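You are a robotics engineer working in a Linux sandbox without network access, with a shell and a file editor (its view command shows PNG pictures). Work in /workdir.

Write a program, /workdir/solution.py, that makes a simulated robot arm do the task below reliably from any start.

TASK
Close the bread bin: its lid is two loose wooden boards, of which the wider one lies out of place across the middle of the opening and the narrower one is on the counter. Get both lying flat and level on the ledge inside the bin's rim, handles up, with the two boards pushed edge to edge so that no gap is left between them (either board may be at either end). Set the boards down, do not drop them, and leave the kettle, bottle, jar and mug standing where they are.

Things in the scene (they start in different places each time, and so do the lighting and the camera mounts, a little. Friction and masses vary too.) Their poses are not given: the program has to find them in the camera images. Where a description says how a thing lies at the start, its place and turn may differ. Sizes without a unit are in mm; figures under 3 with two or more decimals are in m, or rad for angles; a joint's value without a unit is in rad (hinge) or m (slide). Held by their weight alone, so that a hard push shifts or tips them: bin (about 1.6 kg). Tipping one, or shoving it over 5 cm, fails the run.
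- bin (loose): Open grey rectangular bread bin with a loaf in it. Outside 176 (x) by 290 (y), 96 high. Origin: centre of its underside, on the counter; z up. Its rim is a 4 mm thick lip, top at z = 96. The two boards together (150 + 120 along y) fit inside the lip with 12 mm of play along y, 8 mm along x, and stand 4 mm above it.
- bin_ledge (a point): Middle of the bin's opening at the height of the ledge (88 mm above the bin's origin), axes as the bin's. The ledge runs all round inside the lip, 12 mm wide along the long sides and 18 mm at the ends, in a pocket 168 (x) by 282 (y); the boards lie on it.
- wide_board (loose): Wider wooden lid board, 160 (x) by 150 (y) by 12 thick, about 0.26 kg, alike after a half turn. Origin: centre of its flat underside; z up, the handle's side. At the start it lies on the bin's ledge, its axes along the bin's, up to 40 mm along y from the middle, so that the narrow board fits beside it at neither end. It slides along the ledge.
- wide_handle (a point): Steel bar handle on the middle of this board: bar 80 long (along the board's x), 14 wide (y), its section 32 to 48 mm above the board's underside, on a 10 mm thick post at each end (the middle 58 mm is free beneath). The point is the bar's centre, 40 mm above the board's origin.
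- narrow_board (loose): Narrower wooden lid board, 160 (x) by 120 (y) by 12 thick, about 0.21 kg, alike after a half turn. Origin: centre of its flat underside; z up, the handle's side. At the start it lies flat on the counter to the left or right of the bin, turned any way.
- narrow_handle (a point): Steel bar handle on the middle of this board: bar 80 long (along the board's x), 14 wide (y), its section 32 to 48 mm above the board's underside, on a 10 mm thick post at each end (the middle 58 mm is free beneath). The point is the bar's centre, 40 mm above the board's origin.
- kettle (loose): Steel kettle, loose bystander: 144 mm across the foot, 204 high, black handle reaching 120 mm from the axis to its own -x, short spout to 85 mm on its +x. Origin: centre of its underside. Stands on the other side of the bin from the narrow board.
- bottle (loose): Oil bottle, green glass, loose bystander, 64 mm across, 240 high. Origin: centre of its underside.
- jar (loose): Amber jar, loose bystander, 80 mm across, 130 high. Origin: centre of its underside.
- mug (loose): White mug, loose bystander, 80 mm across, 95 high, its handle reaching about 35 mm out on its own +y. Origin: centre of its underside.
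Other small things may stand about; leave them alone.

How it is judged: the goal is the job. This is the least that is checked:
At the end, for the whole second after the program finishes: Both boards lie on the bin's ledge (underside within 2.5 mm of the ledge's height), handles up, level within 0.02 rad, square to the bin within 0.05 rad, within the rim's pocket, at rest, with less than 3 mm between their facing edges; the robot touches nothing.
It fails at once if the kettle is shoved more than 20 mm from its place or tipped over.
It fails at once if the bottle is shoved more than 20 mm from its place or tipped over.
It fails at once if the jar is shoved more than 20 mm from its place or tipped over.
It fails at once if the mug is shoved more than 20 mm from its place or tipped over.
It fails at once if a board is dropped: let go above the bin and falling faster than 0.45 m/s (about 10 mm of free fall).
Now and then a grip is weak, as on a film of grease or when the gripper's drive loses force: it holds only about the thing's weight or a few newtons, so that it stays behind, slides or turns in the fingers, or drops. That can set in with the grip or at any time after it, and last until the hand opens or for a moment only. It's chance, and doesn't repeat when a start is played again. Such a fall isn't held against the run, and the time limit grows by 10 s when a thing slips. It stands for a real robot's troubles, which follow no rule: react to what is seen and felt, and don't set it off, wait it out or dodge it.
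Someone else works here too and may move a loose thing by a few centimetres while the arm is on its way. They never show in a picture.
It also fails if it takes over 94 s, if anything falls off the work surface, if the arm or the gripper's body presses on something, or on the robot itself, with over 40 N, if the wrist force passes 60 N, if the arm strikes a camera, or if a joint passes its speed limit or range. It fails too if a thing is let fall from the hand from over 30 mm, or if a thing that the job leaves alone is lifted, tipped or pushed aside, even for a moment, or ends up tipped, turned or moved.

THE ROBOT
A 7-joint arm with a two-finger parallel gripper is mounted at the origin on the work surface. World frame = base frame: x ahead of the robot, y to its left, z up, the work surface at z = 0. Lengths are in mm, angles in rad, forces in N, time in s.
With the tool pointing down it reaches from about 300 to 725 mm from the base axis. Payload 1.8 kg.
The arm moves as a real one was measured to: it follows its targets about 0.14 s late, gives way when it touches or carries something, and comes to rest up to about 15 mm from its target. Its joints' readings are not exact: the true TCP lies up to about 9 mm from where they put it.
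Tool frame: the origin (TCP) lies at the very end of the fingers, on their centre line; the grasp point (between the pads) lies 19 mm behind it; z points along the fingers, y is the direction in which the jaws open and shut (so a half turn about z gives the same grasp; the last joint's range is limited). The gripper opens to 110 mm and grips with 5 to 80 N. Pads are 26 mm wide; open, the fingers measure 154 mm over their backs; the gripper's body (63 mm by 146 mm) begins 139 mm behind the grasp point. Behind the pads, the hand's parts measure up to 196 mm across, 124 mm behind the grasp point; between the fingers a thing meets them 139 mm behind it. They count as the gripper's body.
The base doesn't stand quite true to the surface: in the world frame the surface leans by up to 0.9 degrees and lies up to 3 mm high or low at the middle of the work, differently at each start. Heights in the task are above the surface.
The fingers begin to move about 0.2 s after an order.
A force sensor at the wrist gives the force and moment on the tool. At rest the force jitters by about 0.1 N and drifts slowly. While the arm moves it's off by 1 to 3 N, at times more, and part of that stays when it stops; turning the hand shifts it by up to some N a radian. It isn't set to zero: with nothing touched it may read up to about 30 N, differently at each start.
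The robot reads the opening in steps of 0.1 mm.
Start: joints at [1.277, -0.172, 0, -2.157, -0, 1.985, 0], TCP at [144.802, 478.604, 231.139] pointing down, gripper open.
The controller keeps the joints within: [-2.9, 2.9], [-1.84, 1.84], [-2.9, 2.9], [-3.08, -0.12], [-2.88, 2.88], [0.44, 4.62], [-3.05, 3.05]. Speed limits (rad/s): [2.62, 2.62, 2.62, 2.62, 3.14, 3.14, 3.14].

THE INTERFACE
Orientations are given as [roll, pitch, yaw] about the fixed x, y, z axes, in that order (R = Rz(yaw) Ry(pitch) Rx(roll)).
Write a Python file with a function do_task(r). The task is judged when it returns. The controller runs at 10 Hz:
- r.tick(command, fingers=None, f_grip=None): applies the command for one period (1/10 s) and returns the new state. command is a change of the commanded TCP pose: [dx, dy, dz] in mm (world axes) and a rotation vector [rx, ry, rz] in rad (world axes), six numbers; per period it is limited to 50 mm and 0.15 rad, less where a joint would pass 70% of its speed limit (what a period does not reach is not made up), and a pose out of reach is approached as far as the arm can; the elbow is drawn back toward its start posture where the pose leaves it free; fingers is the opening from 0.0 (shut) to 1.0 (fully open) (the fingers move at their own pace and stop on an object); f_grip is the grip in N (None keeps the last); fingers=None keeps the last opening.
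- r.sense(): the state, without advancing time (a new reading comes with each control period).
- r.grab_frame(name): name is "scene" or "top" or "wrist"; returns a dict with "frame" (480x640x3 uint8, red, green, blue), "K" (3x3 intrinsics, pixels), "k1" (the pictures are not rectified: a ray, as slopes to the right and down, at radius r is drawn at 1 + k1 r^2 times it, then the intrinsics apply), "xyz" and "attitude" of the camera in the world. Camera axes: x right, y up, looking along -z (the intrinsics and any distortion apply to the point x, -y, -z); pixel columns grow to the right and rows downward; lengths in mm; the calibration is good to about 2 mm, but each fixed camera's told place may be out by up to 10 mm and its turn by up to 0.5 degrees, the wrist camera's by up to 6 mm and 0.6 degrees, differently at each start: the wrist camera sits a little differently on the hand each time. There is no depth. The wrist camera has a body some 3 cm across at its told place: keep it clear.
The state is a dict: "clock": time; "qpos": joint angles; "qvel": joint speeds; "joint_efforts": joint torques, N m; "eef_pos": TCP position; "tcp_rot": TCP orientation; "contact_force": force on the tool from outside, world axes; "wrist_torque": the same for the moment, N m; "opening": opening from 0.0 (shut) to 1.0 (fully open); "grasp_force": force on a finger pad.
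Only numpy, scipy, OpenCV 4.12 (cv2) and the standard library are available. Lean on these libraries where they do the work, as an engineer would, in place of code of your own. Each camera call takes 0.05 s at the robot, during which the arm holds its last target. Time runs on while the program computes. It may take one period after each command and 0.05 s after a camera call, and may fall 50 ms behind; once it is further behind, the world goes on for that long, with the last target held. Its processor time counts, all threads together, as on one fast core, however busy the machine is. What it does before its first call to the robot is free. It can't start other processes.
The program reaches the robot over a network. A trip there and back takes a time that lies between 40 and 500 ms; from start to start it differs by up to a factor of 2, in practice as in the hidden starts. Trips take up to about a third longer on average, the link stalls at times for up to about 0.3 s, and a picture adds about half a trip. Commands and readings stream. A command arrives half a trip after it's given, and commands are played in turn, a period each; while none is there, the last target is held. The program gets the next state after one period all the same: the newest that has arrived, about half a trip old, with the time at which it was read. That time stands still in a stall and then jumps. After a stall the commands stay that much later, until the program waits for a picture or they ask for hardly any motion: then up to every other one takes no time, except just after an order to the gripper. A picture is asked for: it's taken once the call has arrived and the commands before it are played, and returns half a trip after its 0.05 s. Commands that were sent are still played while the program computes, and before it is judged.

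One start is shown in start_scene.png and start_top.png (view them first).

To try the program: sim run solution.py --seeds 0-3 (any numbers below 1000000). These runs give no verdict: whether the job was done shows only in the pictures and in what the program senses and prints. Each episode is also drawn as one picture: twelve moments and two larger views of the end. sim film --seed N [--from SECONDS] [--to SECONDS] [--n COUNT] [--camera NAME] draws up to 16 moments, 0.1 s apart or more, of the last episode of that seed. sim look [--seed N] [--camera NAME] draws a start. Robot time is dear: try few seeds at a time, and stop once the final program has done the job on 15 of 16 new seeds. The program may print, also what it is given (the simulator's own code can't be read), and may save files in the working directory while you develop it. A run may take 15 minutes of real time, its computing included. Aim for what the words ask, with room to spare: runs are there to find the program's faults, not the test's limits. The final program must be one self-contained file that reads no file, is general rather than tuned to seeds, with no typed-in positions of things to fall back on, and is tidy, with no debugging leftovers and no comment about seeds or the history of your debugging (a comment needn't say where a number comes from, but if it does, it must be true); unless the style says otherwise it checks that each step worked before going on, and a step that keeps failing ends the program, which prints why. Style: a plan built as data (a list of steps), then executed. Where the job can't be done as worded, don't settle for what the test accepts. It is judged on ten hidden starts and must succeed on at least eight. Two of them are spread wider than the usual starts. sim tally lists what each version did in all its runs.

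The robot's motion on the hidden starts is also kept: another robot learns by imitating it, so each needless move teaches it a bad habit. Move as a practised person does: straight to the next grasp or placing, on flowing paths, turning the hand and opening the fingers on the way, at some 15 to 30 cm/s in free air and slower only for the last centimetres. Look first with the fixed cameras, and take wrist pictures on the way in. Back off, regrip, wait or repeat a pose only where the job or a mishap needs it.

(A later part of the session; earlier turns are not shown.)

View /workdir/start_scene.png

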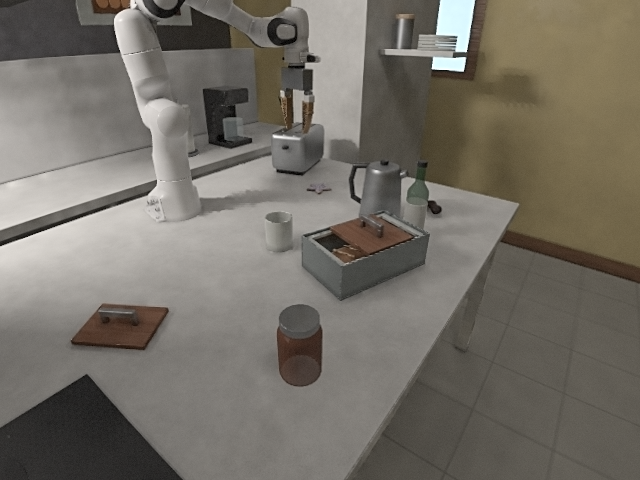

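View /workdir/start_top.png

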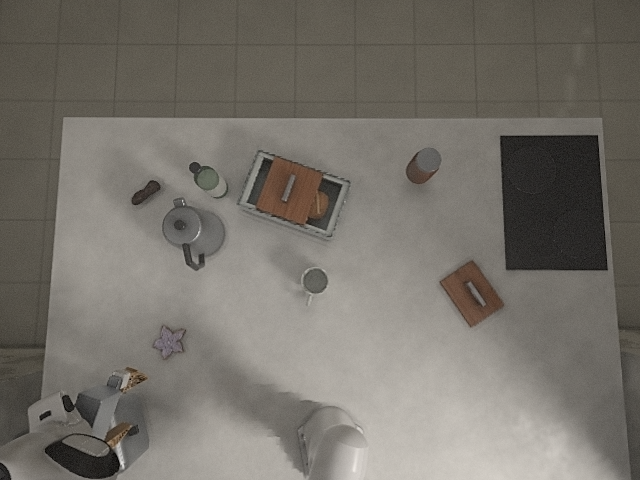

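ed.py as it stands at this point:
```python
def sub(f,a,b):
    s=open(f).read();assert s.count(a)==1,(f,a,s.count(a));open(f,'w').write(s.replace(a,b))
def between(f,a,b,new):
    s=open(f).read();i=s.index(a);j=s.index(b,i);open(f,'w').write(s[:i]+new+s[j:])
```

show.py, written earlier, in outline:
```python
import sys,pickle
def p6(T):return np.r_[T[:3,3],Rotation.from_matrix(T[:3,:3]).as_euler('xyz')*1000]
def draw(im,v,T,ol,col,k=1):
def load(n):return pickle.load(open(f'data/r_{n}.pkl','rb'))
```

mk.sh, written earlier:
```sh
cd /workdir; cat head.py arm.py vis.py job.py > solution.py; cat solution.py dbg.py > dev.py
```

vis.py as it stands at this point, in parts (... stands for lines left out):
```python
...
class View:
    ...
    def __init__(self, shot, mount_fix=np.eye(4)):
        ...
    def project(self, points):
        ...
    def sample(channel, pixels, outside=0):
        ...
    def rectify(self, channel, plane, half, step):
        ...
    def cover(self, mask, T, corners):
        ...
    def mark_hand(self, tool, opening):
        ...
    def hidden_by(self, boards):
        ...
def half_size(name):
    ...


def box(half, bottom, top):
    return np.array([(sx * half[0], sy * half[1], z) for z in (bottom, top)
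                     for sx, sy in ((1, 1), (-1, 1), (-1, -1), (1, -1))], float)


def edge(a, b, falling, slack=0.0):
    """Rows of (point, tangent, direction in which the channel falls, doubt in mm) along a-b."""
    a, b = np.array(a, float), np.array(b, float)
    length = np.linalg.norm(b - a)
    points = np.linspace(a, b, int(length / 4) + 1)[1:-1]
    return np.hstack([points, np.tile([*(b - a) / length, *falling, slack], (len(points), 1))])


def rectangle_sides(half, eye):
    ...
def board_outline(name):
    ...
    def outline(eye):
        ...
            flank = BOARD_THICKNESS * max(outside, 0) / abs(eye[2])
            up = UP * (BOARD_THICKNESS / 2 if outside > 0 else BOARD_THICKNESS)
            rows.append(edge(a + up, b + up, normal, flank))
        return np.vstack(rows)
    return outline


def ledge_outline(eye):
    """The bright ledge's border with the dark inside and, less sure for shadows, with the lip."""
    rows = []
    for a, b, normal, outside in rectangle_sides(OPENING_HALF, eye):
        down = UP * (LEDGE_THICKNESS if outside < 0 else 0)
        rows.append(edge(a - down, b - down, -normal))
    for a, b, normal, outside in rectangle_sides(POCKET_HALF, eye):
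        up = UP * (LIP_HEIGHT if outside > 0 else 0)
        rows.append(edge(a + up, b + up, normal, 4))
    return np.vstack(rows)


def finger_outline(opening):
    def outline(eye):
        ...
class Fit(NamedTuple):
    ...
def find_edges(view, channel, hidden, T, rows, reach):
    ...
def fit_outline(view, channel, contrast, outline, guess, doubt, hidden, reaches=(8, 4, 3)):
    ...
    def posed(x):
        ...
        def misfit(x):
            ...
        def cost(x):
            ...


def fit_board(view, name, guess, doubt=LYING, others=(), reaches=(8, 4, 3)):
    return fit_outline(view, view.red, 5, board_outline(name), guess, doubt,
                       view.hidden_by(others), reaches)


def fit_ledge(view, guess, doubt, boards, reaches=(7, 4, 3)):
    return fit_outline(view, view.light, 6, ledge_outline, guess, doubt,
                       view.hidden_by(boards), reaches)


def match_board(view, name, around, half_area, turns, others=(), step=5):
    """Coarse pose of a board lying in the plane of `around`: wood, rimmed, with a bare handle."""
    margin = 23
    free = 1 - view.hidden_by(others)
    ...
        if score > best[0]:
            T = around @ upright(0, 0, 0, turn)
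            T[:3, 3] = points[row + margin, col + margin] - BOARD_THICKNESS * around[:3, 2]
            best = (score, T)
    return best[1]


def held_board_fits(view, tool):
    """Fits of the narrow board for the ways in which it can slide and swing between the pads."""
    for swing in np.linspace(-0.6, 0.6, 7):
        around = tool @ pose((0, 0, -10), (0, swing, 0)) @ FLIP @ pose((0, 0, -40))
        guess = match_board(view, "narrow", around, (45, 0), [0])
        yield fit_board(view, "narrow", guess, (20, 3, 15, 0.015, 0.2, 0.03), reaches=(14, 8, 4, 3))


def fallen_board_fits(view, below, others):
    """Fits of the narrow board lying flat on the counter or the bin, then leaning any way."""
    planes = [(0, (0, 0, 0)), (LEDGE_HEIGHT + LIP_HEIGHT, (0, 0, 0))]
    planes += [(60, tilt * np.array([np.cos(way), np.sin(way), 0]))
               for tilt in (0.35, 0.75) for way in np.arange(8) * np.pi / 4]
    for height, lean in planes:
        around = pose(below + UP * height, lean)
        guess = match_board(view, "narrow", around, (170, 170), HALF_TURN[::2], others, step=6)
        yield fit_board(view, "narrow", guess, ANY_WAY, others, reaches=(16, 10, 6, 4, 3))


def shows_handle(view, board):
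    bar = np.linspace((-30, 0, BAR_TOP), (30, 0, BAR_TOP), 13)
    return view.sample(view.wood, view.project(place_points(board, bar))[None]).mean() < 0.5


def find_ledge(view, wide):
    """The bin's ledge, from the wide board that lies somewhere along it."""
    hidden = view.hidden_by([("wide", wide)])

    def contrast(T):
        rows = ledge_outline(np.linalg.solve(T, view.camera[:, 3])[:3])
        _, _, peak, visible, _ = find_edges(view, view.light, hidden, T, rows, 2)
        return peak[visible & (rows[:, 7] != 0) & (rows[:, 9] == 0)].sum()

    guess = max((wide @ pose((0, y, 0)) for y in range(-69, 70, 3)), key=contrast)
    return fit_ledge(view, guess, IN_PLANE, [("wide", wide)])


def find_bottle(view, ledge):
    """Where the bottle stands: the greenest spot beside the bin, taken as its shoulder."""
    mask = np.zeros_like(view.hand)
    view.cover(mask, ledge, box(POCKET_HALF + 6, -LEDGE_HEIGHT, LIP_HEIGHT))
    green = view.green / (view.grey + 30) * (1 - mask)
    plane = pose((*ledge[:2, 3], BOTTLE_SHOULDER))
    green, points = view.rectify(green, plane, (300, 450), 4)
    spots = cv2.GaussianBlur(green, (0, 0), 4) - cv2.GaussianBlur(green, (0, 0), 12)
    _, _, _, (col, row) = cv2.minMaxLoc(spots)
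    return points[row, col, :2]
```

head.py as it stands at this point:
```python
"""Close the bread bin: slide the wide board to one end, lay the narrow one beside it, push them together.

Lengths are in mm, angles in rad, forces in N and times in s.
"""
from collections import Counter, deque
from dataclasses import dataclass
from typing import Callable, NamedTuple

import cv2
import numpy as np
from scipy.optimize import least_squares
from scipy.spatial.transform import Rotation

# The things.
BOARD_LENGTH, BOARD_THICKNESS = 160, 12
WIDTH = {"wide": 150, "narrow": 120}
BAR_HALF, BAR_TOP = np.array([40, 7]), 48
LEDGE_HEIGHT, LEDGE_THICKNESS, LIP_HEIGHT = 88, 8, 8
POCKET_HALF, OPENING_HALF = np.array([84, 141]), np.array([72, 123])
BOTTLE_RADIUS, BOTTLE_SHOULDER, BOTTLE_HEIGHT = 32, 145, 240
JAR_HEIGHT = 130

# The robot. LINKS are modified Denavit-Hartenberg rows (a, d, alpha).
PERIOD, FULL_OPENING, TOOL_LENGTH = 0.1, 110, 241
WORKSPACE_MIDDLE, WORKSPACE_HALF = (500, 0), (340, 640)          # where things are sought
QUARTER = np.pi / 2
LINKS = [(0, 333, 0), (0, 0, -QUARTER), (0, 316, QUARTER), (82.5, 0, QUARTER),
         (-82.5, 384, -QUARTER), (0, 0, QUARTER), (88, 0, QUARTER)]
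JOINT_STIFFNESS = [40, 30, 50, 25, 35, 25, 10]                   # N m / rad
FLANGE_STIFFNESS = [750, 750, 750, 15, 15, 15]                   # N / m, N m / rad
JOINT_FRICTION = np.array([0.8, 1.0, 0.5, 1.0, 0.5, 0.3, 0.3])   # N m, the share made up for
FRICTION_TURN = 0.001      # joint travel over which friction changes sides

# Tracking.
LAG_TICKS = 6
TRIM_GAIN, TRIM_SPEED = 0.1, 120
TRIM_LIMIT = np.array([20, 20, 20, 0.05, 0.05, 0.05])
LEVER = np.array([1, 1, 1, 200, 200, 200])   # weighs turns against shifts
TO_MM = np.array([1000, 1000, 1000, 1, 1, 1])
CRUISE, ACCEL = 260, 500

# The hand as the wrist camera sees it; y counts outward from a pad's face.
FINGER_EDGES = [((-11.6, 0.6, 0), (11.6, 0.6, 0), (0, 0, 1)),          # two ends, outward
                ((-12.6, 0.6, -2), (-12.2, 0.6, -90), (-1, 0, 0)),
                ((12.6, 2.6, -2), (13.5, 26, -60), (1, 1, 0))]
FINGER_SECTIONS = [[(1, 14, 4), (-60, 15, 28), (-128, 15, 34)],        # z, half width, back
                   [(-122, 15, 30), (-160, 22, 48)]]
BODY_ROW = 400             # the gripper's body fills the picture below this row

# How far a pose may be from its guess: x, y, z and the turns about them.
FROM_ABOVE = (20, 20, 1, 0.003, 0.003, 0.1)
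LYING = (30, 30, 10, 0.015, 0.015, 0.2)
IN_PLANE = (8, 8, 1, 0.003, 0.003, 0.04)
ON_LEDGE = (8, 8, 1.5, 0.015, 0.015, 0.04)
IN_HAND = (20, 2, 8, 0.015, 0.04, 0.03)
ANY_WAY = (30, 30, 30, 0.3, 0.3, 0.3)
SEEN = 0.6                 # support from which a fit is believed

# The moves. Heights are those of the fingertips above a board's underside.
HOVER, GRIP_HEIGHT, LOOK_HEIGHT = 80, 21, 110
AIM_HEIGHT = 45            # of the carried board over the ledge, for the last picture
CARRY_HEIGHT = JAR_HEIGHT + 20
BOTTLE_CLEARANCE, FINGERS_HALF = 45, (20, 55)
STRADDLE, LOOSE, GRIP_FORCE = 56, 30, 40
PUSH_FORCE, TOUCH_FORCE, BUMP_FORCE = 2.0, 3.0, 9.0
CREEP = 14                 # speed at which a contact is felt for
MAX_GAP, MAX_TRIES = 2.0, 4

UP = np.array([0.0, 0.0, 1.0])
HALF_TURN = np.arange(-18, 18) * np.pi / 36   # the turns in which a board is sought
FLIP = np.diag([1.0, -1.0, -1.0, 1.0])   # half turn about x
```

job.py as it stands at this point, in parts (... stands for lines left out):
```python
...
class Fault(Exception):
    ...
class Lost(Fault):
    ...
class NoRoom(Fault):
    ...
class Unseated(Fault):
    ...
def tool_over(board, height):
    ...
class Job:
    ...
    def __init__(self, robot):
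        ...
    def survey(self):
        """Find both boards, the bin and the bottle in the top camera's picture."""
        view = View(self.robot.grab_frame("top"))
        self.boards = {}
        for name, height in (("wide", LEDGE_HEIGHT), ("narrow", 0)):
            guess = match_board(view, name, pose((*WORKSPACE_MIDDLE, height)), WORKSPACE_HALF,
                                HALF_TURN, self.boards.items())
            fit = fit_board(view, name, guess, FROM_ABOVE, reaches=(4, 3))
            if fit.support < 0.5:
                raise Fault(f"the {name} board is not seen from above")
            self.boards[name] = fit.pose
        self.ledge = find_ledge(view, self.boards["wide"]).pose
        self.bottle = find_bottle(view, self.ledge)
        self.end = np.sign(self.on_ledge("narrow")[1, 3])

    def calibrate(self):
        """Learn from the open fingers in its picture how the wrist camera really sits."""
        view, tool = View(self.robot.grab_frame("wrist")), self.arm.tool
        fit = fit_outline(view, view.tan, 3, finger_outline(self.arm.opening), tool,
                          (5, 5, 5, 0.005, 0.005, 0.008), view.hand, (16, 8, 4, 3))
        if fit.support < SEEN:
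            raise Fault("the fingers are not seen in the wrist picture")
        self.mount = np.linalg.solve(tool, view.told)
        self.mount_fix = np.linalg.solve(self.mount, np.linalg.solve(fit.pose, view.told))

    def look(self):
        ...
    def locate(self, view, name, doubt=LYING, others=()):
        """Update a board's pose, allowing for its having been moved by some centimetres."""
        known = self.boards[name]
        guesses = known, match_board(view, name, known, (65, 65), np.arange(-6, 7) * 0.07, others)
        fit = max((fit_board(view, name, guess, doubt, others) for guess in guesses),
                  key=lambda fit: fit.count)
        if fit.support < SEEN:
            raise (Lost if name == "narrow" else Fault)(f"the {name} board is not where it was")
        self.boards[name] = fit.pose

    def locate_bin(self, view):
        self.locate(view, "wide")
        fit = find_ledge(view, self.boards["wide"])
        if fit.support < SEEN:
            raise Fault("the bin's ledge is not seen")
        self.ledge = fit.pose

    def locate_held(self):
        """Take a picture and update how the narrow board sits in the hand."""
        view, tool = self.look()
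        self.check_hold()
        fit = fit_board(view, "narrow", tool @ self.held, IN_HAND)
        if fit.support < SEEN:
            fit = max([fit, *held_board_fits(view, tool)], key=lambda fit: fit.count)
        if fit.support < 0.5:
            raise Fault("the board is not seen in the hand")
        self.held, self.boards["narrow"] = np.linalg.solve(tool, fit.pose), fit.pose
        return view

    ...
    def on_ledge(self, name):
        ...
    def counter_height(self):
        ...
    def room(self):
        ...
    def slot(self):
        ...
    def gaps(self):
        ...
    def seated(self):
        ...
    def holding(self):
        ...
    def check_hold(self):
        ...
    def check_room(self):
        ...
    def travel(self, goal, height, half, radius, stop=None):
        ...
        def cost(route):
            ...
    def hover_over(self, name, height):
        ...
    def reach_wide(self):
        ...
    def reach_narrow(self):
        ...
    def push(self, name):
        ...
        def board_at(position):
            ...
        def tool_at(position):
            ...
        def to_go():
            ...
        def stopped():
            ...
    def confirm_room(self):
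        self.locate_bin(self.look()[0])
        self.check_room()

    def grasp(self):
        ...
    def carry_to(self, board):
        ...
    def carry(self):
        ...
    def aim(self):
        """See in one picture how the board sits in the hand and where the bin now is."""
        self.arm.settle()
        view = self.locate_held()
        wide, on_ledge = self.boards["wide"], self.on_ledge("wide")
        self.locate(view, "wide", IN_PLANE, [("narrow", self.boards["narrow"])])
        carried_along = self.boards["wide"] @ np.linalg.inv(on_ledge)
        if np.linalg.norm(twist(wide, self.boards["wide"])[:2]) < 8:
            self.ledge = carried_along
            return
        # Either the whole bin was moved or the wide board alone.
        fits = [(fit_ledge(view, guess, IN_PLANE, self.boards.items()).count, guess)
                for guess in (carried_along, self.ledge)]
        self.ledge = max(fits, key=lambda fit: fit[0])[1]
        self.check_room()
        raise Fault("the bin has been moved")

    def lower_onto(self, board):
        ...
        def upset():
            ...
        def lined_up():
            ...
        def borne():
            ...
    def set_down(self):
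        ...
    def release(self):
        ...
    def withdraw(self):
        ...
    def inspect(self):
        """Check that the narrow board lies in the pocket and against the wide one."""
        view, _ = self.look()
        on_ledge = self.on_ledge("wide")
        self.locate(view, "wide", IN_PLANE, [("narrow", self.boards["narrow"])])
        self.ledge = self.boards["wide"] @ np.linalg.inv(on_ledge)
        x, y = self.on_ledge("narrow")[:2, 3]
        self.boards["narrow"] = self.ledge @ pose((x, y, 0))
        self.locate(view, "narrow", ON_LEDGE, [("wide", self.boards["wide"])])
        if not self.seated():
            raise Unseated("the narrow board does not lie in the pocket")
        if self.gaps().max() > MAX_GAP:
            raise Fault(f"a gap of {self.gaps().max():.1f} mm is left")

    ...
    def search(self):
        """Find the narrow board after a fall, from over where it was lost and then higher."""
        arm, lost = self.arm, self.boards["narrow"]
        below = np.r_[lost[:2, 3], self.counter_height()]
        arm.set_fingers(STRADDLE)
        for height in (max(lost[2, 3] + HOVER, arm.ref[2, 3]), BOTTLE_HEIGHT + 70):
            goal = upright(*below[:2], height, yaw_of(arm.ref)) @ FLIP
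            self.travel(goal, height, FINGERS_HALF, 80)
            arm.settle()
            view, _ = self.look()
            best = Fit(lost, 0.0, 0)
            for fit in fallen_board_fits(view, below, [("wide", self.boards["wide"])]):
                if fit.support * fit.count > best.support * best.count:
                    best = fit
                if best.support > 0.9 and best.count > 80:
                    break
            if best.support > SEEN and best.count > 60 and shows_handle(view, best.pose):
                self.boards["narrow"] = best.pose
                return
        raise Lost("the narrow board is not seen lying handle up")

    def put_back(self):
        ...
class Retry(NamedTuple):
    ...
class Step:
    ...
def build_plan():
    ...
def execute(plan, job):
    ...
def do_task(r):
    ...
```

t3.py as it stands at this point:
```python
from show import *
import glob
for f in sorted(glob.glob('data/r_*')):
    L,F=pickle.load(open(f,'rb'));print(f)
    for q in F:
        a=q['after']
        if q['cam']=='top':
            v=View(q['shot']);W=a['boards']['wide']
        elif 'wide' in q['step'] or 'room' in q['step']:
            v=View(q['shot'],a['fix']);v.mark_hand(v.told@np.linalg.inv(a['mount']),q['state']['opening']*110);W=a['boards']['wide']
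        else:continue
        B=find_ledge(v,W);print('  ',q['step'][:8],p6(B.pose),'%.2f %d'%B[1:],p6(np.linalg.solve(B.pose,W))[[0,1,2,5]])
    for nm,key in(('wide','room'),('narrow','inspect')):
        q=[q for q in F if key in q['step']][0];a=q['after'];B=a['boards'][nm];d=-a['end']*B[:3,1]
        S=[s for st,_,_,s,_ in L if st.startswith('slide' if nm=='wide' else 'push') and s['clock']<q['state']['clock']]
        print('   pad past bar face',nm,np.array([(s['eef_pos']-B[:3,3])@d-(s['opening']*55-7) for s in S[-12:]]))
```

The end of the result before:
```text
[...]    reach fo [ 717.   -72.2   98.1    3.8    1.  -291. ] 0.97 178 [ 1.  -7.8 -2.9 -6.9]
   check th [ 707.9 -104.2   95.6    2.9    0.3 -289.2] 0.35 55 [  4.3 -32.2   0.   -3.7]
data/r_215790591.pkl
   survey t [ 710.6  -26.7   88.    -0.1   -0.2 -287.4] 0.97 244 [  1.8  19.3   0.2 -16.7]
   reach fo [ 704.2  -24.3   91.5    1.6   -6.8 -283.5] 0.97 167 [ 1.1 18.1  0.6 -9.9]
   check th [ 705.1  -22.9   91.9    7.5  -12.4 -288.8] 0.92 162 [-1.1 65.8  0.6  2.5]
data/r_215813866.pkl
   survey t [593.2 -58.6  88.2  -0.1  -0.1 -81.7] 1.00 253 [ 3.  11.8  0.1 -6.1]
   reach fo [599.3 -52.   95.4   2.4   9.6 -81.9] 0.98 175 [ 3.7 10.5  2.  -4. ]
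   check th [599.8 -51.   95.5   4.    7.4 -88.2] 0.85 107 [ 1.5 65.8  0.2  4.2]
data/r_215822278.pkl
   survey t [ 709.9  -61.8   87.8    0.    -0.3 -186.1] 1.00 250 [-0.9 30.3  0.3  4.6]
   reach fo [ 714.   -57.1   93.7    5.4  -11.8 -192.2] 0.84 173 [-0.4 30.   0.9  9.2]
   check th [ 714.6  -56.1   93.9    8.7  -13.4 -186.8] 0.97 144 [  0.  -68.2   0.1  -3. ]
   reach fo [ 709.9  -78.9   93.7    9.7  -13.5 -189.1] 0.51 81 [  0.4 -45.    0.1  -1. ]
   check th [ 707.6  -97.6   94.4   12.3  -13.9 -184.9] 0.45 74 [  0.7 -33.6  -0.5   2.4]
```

```bash
cd /workdir; python3 - <<'E'
from ed import *
between('vis.py','def find_ledge','def find_bottle','''def ledge_fits(view, wide, expected=None):
    """Fits of the bin's ledge under the wide board: as expected, then slid to the likeliest places."""
    boards = [("wide", wide)]
    if expected is not None:
        yield fit_ledge(view, expected, boards)
    hidden = view.hidden_by(boards)

    def contrast(T):
        rows = ledge_outline(np.linalg.solve(T, view.camera[:, 3])[:3])
        _, _, peak, visible, _ = find_edges(view, view.light, hidden, T, rows, 2)
        return peak[visible & (rows[:, 7] != 0) & (rows[:, 9] == 0)].sum()

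    guesses = [wide @ pose((0, y, 0)) for y in range(-75, 76, 3)]
    scores = np.array([contrast(T) for T in guesses])
    peaks = np.flatnonzero(scores == maximum_filter1d(scores, 5))
    for i in peaks[np.argsort(-scores[peaks])][:4]:
        yield fit_ledge(view, guesses[i], boards)


''')
sub('vis.py','''def fit_ledge(view, guess, doubt, boards, reaches=(7, 4, 3)):
    return fit_outline(view, view.light, 6, ledge_outline, guess, doubt,
                       view.hidden_by(boards), reaches)
''','''def fit_ledge(view, guess, boards):
    return fit_outline(view, view.light, 6, ledge_outline, guess, IN_PLANE,
                       view.hidden_by(boards), (7, 4, 3))


def best_of(fits, enough=0.85):
    """The first fit with enough support, or else the best one."""
    tried = []
    for fit in fits:
        if fit.support > enough and fit.count > 60:
            return fit
        tried.append(fit)
    return max(tried, key=lambda fit: fit.support * fit.count)
''')
sub('vis.py','''def held_board_fits(view, tool):
    """Fits of the narrow board for the ways in which it can slide and swing between the pads."""
''','''def nearby_board_fits(view, name, expected, doubt, others):
    """Fits of a board as expected, then allowing for a shift of some centimetres."""
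    yield fit_board(view, name, expected, doubt, others)
    guess = match_board(view, name, expected, (70, 70), np.arange(-7, 8) * 0.07, others)
    yield fit_board(view, name, guess, doubt, others)


def held_board_fits(view, tool, held):
    """Fits of the narrow board as it was gripped, then slid and swung between the pads."""
    yield fit_board(view, "narrow", tool @ held, IN_HAND)
''')
sub('head.py','from scipy.optimize','from scipy.ndimage import maximum_filter1d\nfrom scipy.optimize')
sub('head.py','IN_PLANE = (8, 8, 1,','IN_PLANE = (8, 8, 0.5,')
sub('job.py','find_ledge(view, self.boards["wide"]).pose','best_of(ledge_fits(view, self.boards["wide"])).pose')
between('job.py','        """Update a board','        if fit.support < SEEN','''        fit = best_of(nearby_board_fits(view, name, self.boards[name], doubt, others))
''')
between('job.py','    def locate_bin','        if fit.support < SEEN','''    def locate_wide(self, view, doubt, others=()):
        """Update the wide board; returns the ledge's pose if it has kept with the board."""
        on_ledge = self.on_ledge("wide")
        self.locate(view, "wide", doubt, others)
        return self.boards["wide"] @ np.linalg.inv(on_ledge)

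    def locate_bin(self, view):
        expected = self.locate_wide(view, LYING)
        fit = best_of(ledge_fits(view, self.boards["wide"], expected), 0.78)
''')
between('job.py','        fit = fit_board(view, "narrow", tool @','        if fit.support < 0.5','''        fit = best_of(held_board_fits(view, tool, self.held), SEEN)
''')
between('job.py','        wide, on_ledge = self','        if np.linalg.norm(twist(wide','''        wide = self.boards["wide"]
        carried_along = self.locate_wide(view, IN_PLANE, [("narrow", self.boards["narrow"])])
''')
between('job.py','        fits = [(fit_ledge','        self.check_room()','''        self.ledge = max((carried_along, self.ledge),
                         key=lambda ledge: fit_ledge(view, ledge, self.boards.items()).count)
''')
between('job.py','''        on_ledge = self.on_ledge("wide")
        self.locate(view, "wide", IN_PLANE''','        x, y =','''        self.ledge = self.locate_wide(view, IN_PLANE, [("narrow", self.boards["narrow"])])
''')
between('job.py','            best = Fit(lost','            if best.support > SEEN','''            best = best_of(fallen_board_fits(view, below, [("wide", self.boards["wide"])]), 0.9)
''')
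sub('t3.py',"B=find_ledge(v,W);","B=best_of(ledge_fits(v,W));")
E
sh mk.sh; OPENBLAS_NUM_THREADS=1 python3 t3.py | grep -v pad | cut -c1-12,60-
cat > inj.sh <<'E'
# usage: inj.sh name 'condition on d (mm from slot), z (board height), step'
cat dev.py - > inj_$1.py <<X
_n=[0]
def HOOK(job,step,c,f,g):
    if job.held is None:return c,f,g
    B=job.arm.ref@job.held;d=np.linalg.norm((B-job.slot())[:2,3]);z=B[2,3]-job.counter_height()
    if _n[0]==0 and ($2):_n[0]=1
    if 0<_n[0]<=2:_n[0]+=1;f=0.2
    return c,f,g
X
E
sh inj.sh a "step.startswith('carry')"; sh inj.sh b "step.startswith('carry') and d<110"; sh inj.sh c "step.startswith('set it')"
sim run inj_a.py --seeds 8;sim run inj_b.py --seeds 9; sim run inj_c.py --seeds 10
```

```text
data/r_21555
   survey t [-0.7 -5.7  0.1  6.4]
   reach fo [-0.1 -6.1  0.  -0.9]
   check th [  2.3 -66.6   0.1  -5.1]
data/r_21555
   survey t 0 252 [ 3.  33.5  0.  -0.4]
   reach fo 4 144 [ 3.3 34.9 -0.1  6.9]
   check th 1 124 [ 2.1 65.1  0.1  5.6]
data/r_21578
   survey t 0 250 [ -2.2  -9.8   0.1 -10.1]
   reach fo 4 166 [ -0.8 -10.    0.3 -10.2]
   check th 0 114 [ 1.7 66.2 -0.   3.9]
data/r_21578
   survey t [-1.9 -5.8  0.1 -9.7]
   reach fo [-0.7 -5.6  0.3 -5.5]
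   check th [ 0.8 66.   0.1  1.4]
data/r_21578
   survey t 0 253 [ 2.1 -6.9  0.1 -9.1]
   reach fo 4 152 [ 0.8 -9.1 -0.3 -7.3]
   check th 5 105 [  4.4 -66.7   0.   -2.9]
data/r_21579
   survey t 7 244 [  1.8  19.3   0.  -16.7]
   reach fo 5 163 [ 1.1 18.1  0.3 -9.6]
   check th 2 162 [-1.1 65.3  0.1  2.8]
data/r_21581
   survey t [ 3.  11.8  0.  -6.1]
   reach fo [ 3.8 11.   0.6 -4.6]
   check th [ 1.5 65.7  0.   4.2]
data/r_21582
   survey t 0 250 [-0.8 30.3  0.1  4.7]
   reach fo 1 189 [-0.3 29.6  0.1  8.2]
   check th 7 143 [  0.  -68.1   0.   -2.9]
   reach fo 9 150 [  0.4 -67.4   0.   -1.2]
   check th 8 144 [  0.  -67.5   0.1  -2.8]
seed 8: ran (28.1 s, 0.4 s of it while the program computed)
  peaks (forces smoothed over 0.04 s; joint_speed as a share of its limit): {'wrist_N': 4.65, 'joint_speed': 0.37}; upsets: ['narrow_board was moved 16 mm at 9.8 s']
  printed:
    0.0 survey the cou L [511.1 134.1  88.   -0.2   0.  197.9] W [ 1.8 -8.8  0.1  0.2] N [ -143.2  -433.6   -88.1    -0.      0.3 -1735.6]
    4.3 to wide board  L [513.1 141.8  91.3   1.2  -6.4 200.3] W [ 2.6 -8.7  0.4 -0.6] N [ -148.3  -440.6   -89.9    -6.1    -2.2 -1737.9]
    7.1 check the room L [512.7 142.1  91.6   0.4  -5.2 200.3] W [ 2.2 66.2  0.   2.6] N [ -147.9  -440.8   -90.6    -5.1    -1.3 -1738. ]
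    10.6 to narrow boar L [512.7 142.1  91.6   0.4  -5.2 200.3] W [ 2.2 66.2  0.   2.6] N [-128.6 -427.9  -87.8    4.2    3.3 1407.7]
    13.4 s, carry it over the bin: the narrow board slipped from the fingers
    15.7 to narrow boar L [512.7 142.1  91.6   0.4  -5.2 200.3] W [ 2.2 66.2  0.   2.6] N [-122.3 -434.8  -88.    -2.8   11.4 1282.6]
    20.9 aim at the fre L [513.8 140.8  91.3   0.   -6.5 199. ] W [ 2.2 66.2  0.   2.6] N [ -6.4 -72.2  42.4  -2.1  45.4  -5.7]
    23.5 set it down    L [513.8 140.8  91.3   0.   -6.5 199. ] W [ 2.2 66.2  0.   2.6] N [  2.3 -72.8  -2.8   3.9  -4.8  -3.1]
    26.6 inspect the li L [513.7 141.4  91.2  -0.2  -7.1 198.8] W [ 2.2 66.2  0.   2.6] N [  2.1 -69.    0.3  -0.3   1.9   2.8]
       gaps [0.2 0.3]
    The bread bin is closed after 26.6 s.
    data/r_216029549.pkl
seed 8 drawn, picture: /workdir/pics/film_19_8.png
1 run
seed 9: ran (26.87 s, 1.07 s of it while the program computed)
  peaks (forces smoothed over 0.04 s; joint_speed as a share of its limit): {'wrist_N': 5.27, 'joint_speed': 0.34}; upsets: ['narrow_board was moved 22 mm at 8.9 s']
  printed:
    0.0 survey the cou L [566.3 -74.5  88.    0.5   0.1 192.4] W [ 1.5 33.9  0.1  3. ] N [-281.6 -284.7  -87.8   -0.4    0.5 1095. ]
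    4.6 to wide board  L [561.9 -76.1  93.6  -2.8  -1.2 195.3] W [ 2.1 33.2 -0.2 10.7] N [-277.9 -282.9  -93.9    2.3   -1.8 1092.2]
    6.7 check the room L [561.8 -76.2  92.9  -4.   -4.4 192.1] W [ 4.1 67.2  0.   1.3] N [-277.2 -283.6  -92.6    5.7   -1.4 1095.4]
    9.8 to narrow boar L [561.8 -76.2  92.9  -4.   -4.4 192.1] W [ 4.1 67.2  0.   1.3] N [-301.8 -297.   -85.     2.4    3.3 1096.2]
    14.0 s, carry it over the bin: the narrow board slipped from the fingers
    17.0 to narrow boar L [561.8 -76.2  92.9  -4.   -4.4 192.1] W [ 4.1 67.2  0.   1.3] N [ -46.8 -103.4    7.     6.1   23.6  144.9]
    20.1 aim at the fre L [562.9 -77.4  92.9  -3.8  -4.2 197.4] W [ 4.1 67.2  0.   1.3] N [ -3.6 -71.5  44.6  -5.5  -9.9  16.8]
    22.4 set it down    L [562.9 -77.4  92.9  -3.8  -4.2 197.4] W [ 4.1 67.2  0.   1.3] N [  0.8 -75.2  -0.5  -1.6  -1.7  -0.2]
    25.4 inspect the li L [563.2 -77.3  92.9  -3.8  -4.3 196. ] W [ 4.1 67.2  0.   1.3] N [ -0.9 -67.5   0.3  -1.6   2.7  -1.9]
       gaps [-0.5 -0. ]
    The bread bin is closed after 25.4 s.
    data/r_216071419.pkl
seed 9 drawn, picture: /workdir/pics/film_20_9.png
1 run
seed 10: ran (21.57 s, 0.43 s of it while the program computed)
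  peaks (forces smoothed over 0.04 s; joint_speed as a share of its limit): {'wrist_N': 11.39, 'joint_speed': 0.21}
  printed:
    0.0 survey the cou L [ 620.4   18.    88.    -0.2    0.1 -250.1] W [  2.3 -28.    0.1  14.8] N [-265.9  215.6  -87.8    0.1   -0.3 1265.1]
    4.8 to wide board  L [ 625.    21.9   94.2    1.4   -3.5 -246.6] W [  1.5 -30.5  -0.   13. ] N [-269.   211.5  -93.4    3.     2.3 1261.6]
    7.1 check the room L [ 625.7   21.2   93.7    7.2    1.  -239.4] W [  4.2 -67.4   0.   -5. ] N [-267.9  213.3  -95.3   -3.1    6.5 1254.4]
    10.1 to narrow boar L [ 625.7   21.2   93.7    7.2    1.  -239.4] W [  4.2 -67.4   0.   -5. ] N [-265.4  216.2  -88.1   -1.    -0.  1258.5]
    14.9 aim at the fre L [ 626.    23.5   93.5    7.4   -0.3 -240.3] W [  4.2 -67.4   0.   -5. ] N [-1.3 70.3 38.  -6.5 39.  13.5]
    15.6 set it down    L [ 626.    23.5   93.5    7.4   -0.3 -240.3] W [  4.2 -67.4   0.   -5. ] N [ 4.9 76.8 35.4  2.2 20.1  3.3]
    15.6 s, set it down: the narrow board slipped from the fingers
    16.9 inspect the li L [ 625.9   23.6   93.4    7.3   -1.1 -238.5] W [  4.2 -67.4   0.   -5. ] N [ 1.1 78.6  0.1  2.5  0.1 -8.4]
       gaps [10.7 11.2]
    16.9 s, inspect the lid: a gap of 11.2 mm is left
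    20.1 inspect the li L [ 626.    23.1   93.3    7.4   -1.5 -241.3] W [  4.2 -67.4   0.   -5. ] N [ 4.1 67.   0.8  2.   6.2 -3.5]
       gaps [-0.7 -0.5]
    The bread bin is closed after 20.1 s.
    data/r_216105335.pkl
seed 10 drawn, picture: /workdir/pics/film_21_10.png
1 run
```

```bash
cd /workdir; cat > t5.py <<'E'
from show import *
import glob
o=[]
for f in sorted(glob.glob('data/r_*'))[-int(sys.argv[1]):]:
    L,F=pickle.load(open(f,'rb'))
    for i,q in enumerate(F):
      if 'aim' in q['step']:
        a=q['after'];v=View(q['shot'],a['fix']);tool=v.told@np.linalg.inv(a['mount']);v.mark_hand(tool,q['state']['opening']*110)
        g=[s for st,_,_,s,_ in L if st.startswith('grasp') and s['clock']<q['state']['clock']][-1]
        seen=np.linalg.solve(pose_rpy(g['eef_pos'],g['tcp_rot']),[p for p in F[:i] if 'narrow' in p['step']][-1]['after']['boards']['narrow'])
        h0=pose((seen[0, 3], 0, seen[2, 3]), (0, -np.arcsin(seen[2, 0]), 0)) @ FLIP
        fit=best_of(held_board_fits(v,tool,h0),SEEN)
        print(f[7:],p6(h0@FLIP),p6(np.linalg.solve(tool,fit.pose)@FLIP),'%.2f %d'%fit[1:])
        im=q['shot']['frame'][:,:,::-1].copy();im[v.hand>0]//=2;im=cv2.resize(im,None,fx=2,fy=2)
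        rows=board_outline('narrow')(np.linalg.solve(fit.pose,v.camera[:,3])[:3]);fd,n,pk,vis,_=find_edges(v,v.red,v.hand,fit.pose,rows,3)
        for p in fd[vis&(pk>5)]:cv2.circle(im,tuple((p*2+.5).round().astype(int).tolist()),2,(0,255,0),-1)
        o.append(im[240:840,400:880])
cv2.imwrite('m.png',grid(o,4))
E
python3 t5.py 11
```

View /workdir/m.png

```text
215554099.pkl [ 0.1  0.  22.4  0.  -0.4  0. ] [-0.2 -0.  21.6  0.   1.6 -2.4] 0.70 57
215555371.pkl [ 3.4  0.  19.1  0.  12.2  0. ] [ 3.3 -0.4 19.4  0.1  8.9  1.8] 0.69 58
215785460.pkl [-1.8  0.  22.4  0.  -6.7  0. ] [-1.5  0.1 21.7  0.7 19.3  1.2] 0.71 56
215785501.pkl [-1.4  0.  23.2  0.   3.7  0. ] [-1.7  0.3 21.7  0.5 14.1  0.4] 0.71 58
215788175.pkl [ 2.1  0.  23.6  0.   5.   0. ] [ 1.9 -0.2 23.6 -0.   2.2  3.6] 0.71 58
215790591.pkl [-0.1  0.  24.3  0.  -0.3  0. ] [-0.1 -0.4 23.2  0.   2.6  1.7] 0.69 57
215813866.pkl [ 0.1  0.  18.   0.  -0.7  0. ] [ -2.    0.4  18.8  -1.7 -38.5   2.3] 0.68 56
215822278.pkl [-1.4  0.  23.8  0.  -4.8  0. ] [-1.6 -0.2 22.9  0.2  1.4  0.9] 0.70 57
216029549.pkl [ 1.1  0.  24.2  0.   2.   0. ] [  1.2   1.1  25.9  -2.6 -40.5   4.9] 0.69 58
216071419.pkl [ 0.5  0.  21.5  0.   0.7  0. ] [-0.4  0.5 20.3 -0.4 17.  -4.2] 0.69 56
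216105335.pkl [ 1.7  0.  22.   0.   3.   0. ] [  1.1  -1.2  24.5   2.4 -32.8  -5.4] 0.69 58
```

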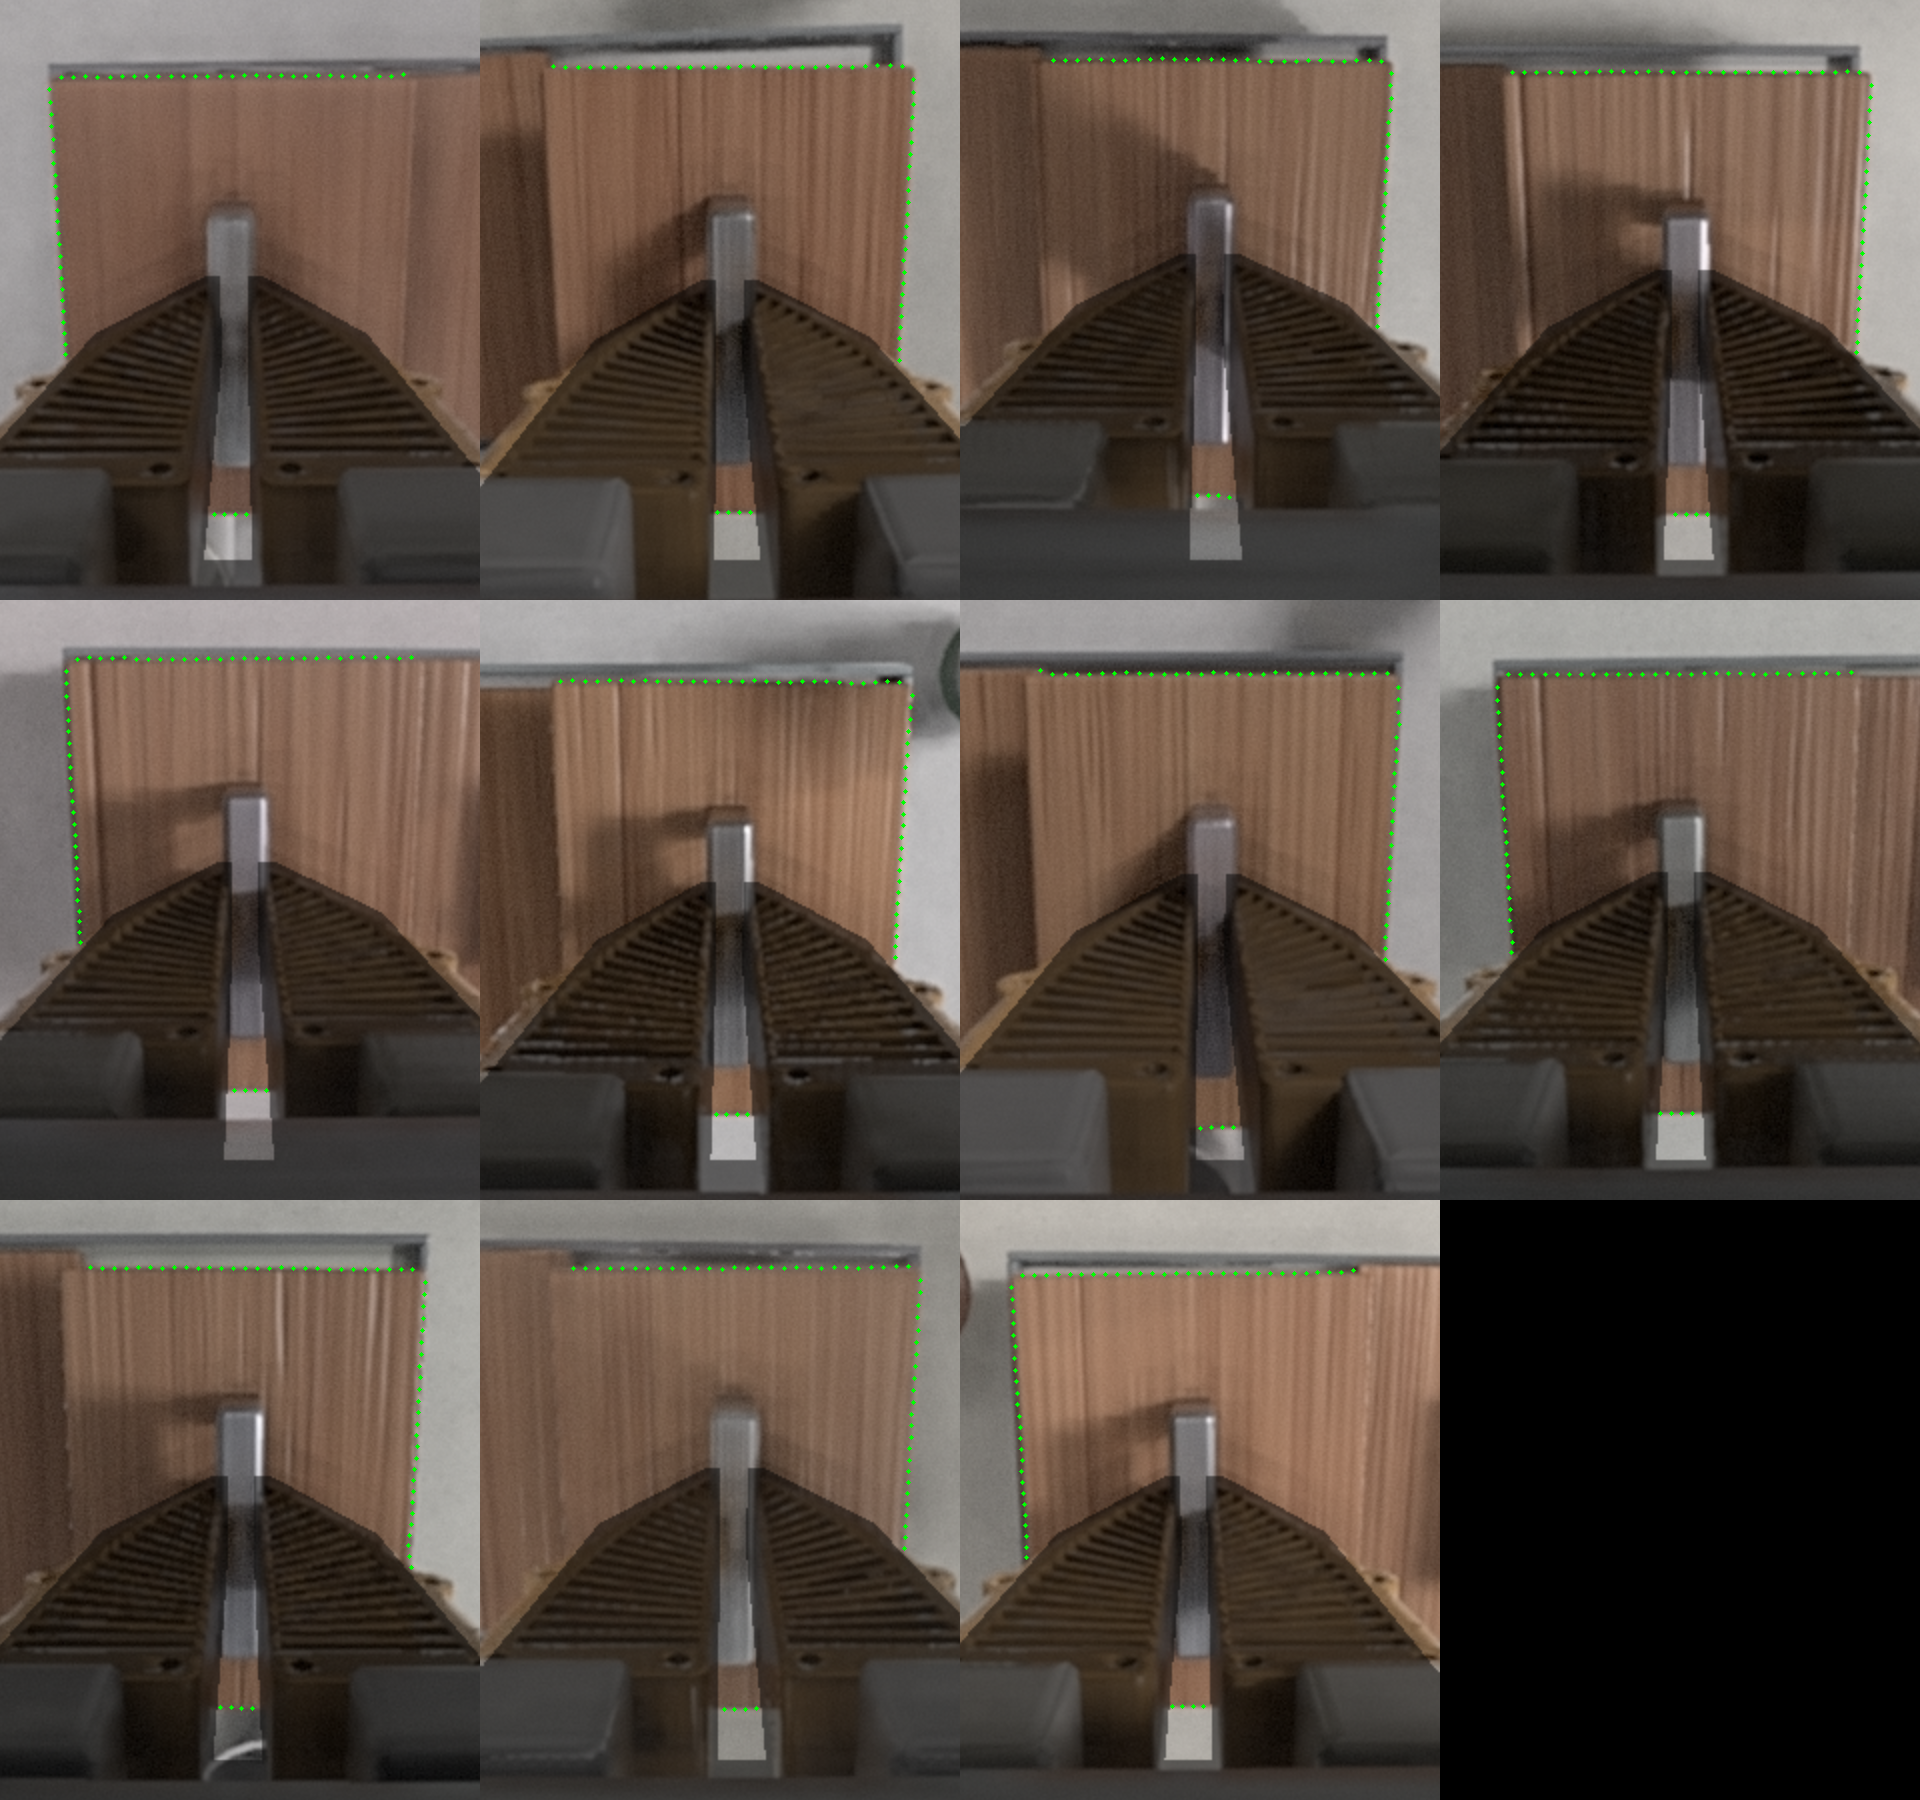

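```bash
cd /workdir; python3 - <<'E'
from ed import *
sub('vis.py','falling, slack=0.0):','falling, slack=0.0, spacing=4):')
sub('vis.py','int(length / 4)','int(length / spacing)')
sub('vis.py','''def ledge_outline''','''def held_outline(end):
    """The held board without its edge over the wide one, plus what shows between the fingers."""
    def outline(eye):
        rows = board_outline("narrow")(eye)
        x, top = -BAR_HALF[0] + BAR_BEVEL, BAR_TOP
        return np.vstack([
            rows[rows[:, 7] != -end],
            edge((x, -4, top), (x, 4, top), (1, 0, 0), spacing=0.5),
            edge((-BOARD_LENGTH / 2, -6, BOARD_THICKNESS), (-BOARD_LENGTH / 2, 6, BOARD_THICKNESS),
                 (-1, 0, 0), spacing=0.8)])
    return outline


def ledge_outline''')
between('vis.py','def held_board_fits','def fallen_board','''def held_board_fits(view, tool, held, end):
    """Fits of the narrow board as it was gripped, then slid and swung between the pads."""
    outline = held_outline(end)
    yield fit_outline(view, view.red, 5, outline, tool @ held, IN_HAND, view.hand)
    for swing in np.linspace(-0.6, 0.6, 7):
        around = tool @ pose((0, 0, -10), (0, swing, 0)) @ FLIP @ pose((0, 0, -40))
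        guess = match_board(view, "narrow", around, (45, 0), [0])
        yield fit_outline(view, view.red, 5, outline, guess, SLIPPED, view.hand, (16, 10, 6, 4, 3))


''')
sub('head.py','IN_HAND = (20, 2, 8, 0.015, 0.04, 0.03)','IN_HAND = (10, 1, 5, 0.01, 0.02, 0.02)\nSLIPPED = (20, 1, 15, 0.01, 0.2, 0.02)')
sub('head.py','BAR_HALF, BAR_TOP = np.array([40, 7]), 48','BAR_HALF, BAR_TOP, BAR_BEVEL = np.array([40, 7]), 48, 0')
sub('job.py','held_board_fits(view, tool, self.held), SEEN)','held_board_fits(view, tool, self.held, self.end), 0.88)')
sub('job.py','''        if fit.support < 0.5:
            raise Fault("the board is not seen in''','''        if fit.support < SEEN:
            raise Fault("the board is not seen in''')
sub('t5.py','held_board_fits(v,tool,h0),SEEN)',"held_board_fits(v,tool,h0,a['end']),.88)")
sub('t5.py',"        im=q[","""        for e in ((0,0,-15,0),(0,0,0,.12),(15,0,-10,-.3)):
            ft=best_of(held_board_fits(v,tool,pose(e[:3],(0,e[3],0))@h0,a['end']),.88);print('          ',e,p6(np.linalg.solve(tool,ft.pose)@FLIP),'%.2f %d'%ft[1:])
        im=q[""")
E
sh mk.sh; OPENBLAS_NUM_THREADS=1 python3 t5.py 11
```

```text
215554099.pkl [ 0.1  0.  22.4  0.  -0.4  0. ] [-0.3 -0.2 22.   0.1 -2.9 -2.1] 1.00 86
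           (0, 0, -15, 0) [-0.2 -0.1 21.8  0.1 -3.4 -2.6] 1.00 86
           (0, 0, 0, 0.12) [-0.3 -0.2 22.1  0.7 -4.  -2.2] 1.00 86
           (15, 0, -10, -0.3) [-0.3 -0.2 22.1  0.7 -4.  -2.2] 1.00 86
215555371.pkl [ 3.4  0.  19.1  0.  12.2  0. ] [ 3.3 -0.2 19.8 -0.   2.7  2.5] 1.00 87
           (0, 0, -15, 0) [ 3.3 -0.2 19.7  0.   1.9  2.4] 1.00 87
           (0, 0, 0, 0.12) [ 3.3 -0.2 19.9 -0.7  0.9  2.7] 1.00 87
           (15, 0, -10, -0.3) [ 3.3 -0.2 19.9 -0.7  0.9  2.7] 1.00 87
215785460.pkl [-1.8  0.  22.4  0.  -6.7  0. ] [-1.6  0.4 22.3 -0.6 -8.5  4.3] 1.00 85
           (0, 0, -15, 0) [-1.6  0.3 21.9 -0.4 -5.8  3.2] 0.99 84
           (0, 0, 0, 0.12) [ -1.6   0.4  22.2  -1.7 -11.1   4.5] 1.00 85
           (15, 0, -10, -0.3) [ -1.6   0.4  22.2  -1.7 -11.1   4.5] 1.00 85
215785501.pkl [-1.4  0.  23.2  0.   3.7  0. ] [-1.7  0.7 22.8 -0.1 -3.3  2.6] 1.00 86
           (0, 0, -15, 0) [-1.7  0.4 22.1 -0.1  3.5  2.5] 1.00 85
           (0, 0, 0, 0.12) [-1.8  0.7 22.9 -0.8 -4.5  2.7] 1.00 86
           (15, 0, -10, -0.3) [-1.8  0.7 22.9 -0.8 -4.5  2.7] 1.00 86
215788175.pkl [ 2.1  0.  23.6  0.   5.   0. ] [ 1.8 -0.3 24.2  0.2 -6.6  2.4] 1.00 87
           (0, 0, -15, 0) [ 1.9 -0.2 23.7  0.3 -0.2  3. ] 1.00 87
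           (0, 0, 0, 0.12) [ 1.8 -0.4 24.4 -0.3 -8.9  2.5] 1.00 87
           (15, 0, -10, -0.3) [ 1.8 -0.4 24.4 -0.3 -8.9  2.5] 1.00 87
215790591.pkl [-0.1  0.  24.3  0.  -0.3  0. ] [-0.2 -0.2 23.6  0.1 -4.   1.7] 1.00 87
           (0, 0, -15, 0) [-0.2 -0.2 23.6  0.2 -5.4  2. ] 0.99 85
           (0, 0, 0, 0.12) [-0.2 -0.2 23.6 -0.4 -5.4  2. ] 1.00 87
           (15, 0, -10, -0.3) [-0.2 -0.2 23.6 -0.4 -5.4  2. ] 1.00 87
215813866.pkl [ 0.1  0.  18.   0.  -0.7  0. ] [ -1.9  -0.   17.5   0.  -18.5  -0.9] 0.99 85
           (0, 0, -15, 0) [ -1.9  -0.1  17.3   0.2 -17.4  -0.7] 0.99 84
           (0, 0, 0, 0.12) [ -1.9  -0.   17.6   0.  -20.8  -0.2] 0.99 84
           (15, 0, -10, -0.3) [ -1.9  -0.   17.6   0.  -20.8  -0.2] 0.99 84
215822278.pkl [-1.4  0.  23.8  0.  -4.8  0. ] [ -1.7  -0.6  23.8   0.3 -11.1   0.2] 1.00 85
           (0, 0, -15, 0) [-1.6 -0.4 23.4  0.6 -6.   0.6] 1.00 86
           (0, 0, 0, 0.12) [ -1.7  -0.6  23.8   0.4 -13.   -0. ] 1.00 85
           (15, 0, -10, -0.3) [ -1.7  -0.6  23.8   0.4 -13.   -0. ] 1.00 85
216029549.pkl [ 1.1  0.  24.2  0.   2.   0. ] [ 1.3  0.4 24.  -0.5 -7.8  1.9] 0.99 86
           (0, 0, -15, 0) [ 1.4  0.3 23.5 -0.1 -4.4  1.6] 0.98 84
           (0, 0, 0, 0.12) [ 1.3  0.4 24.1 -1.  -9.4  1.9] 0.99 86
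           (15, 0, -10, -0.3) [ 1.3  0.4 24.1 -1.  -9.4  1.9] 0.99 86
216071419.pkl [ 0.5  0.  21.5  0.   0.7  0. ] [-0.4  0.4 20.  -0.4 19.8 -4.1] 0.98 84
           (0, 0, -15, 0) [-0.3  0.3 19.8 -0.3 19.8 -4.5] 0.98 84
           (0, 0, 0, 0.12) [-0.3  0.4 19.9  0.6 21.3 -4.3] 0.98 84
           (15, 0, -10, -0.3) [-0.3  0.4 19.9  0.6 21.3 -4.3] 0.98 84
216105335.pkl [ 1.7  0.  22.   0.   3.   0. ] [ 1.3 -0.5 22.8  0.2 -6.7 -3.4] 0.99 86
           (0, 0, -15, 0) [ 1.3 -0.5 22.5  0.1 -2.9 -2.8] 0.98 85
           (0, 0, 0, 0.12) [ 1.3 -0.6 22.8  1.  -8.7 -3.5] 0.99 86
           (15, 0, -10, -0.3) [ 1.3 -0.6 22.8  1.  -8.7 -3.5] 0.99 86
```

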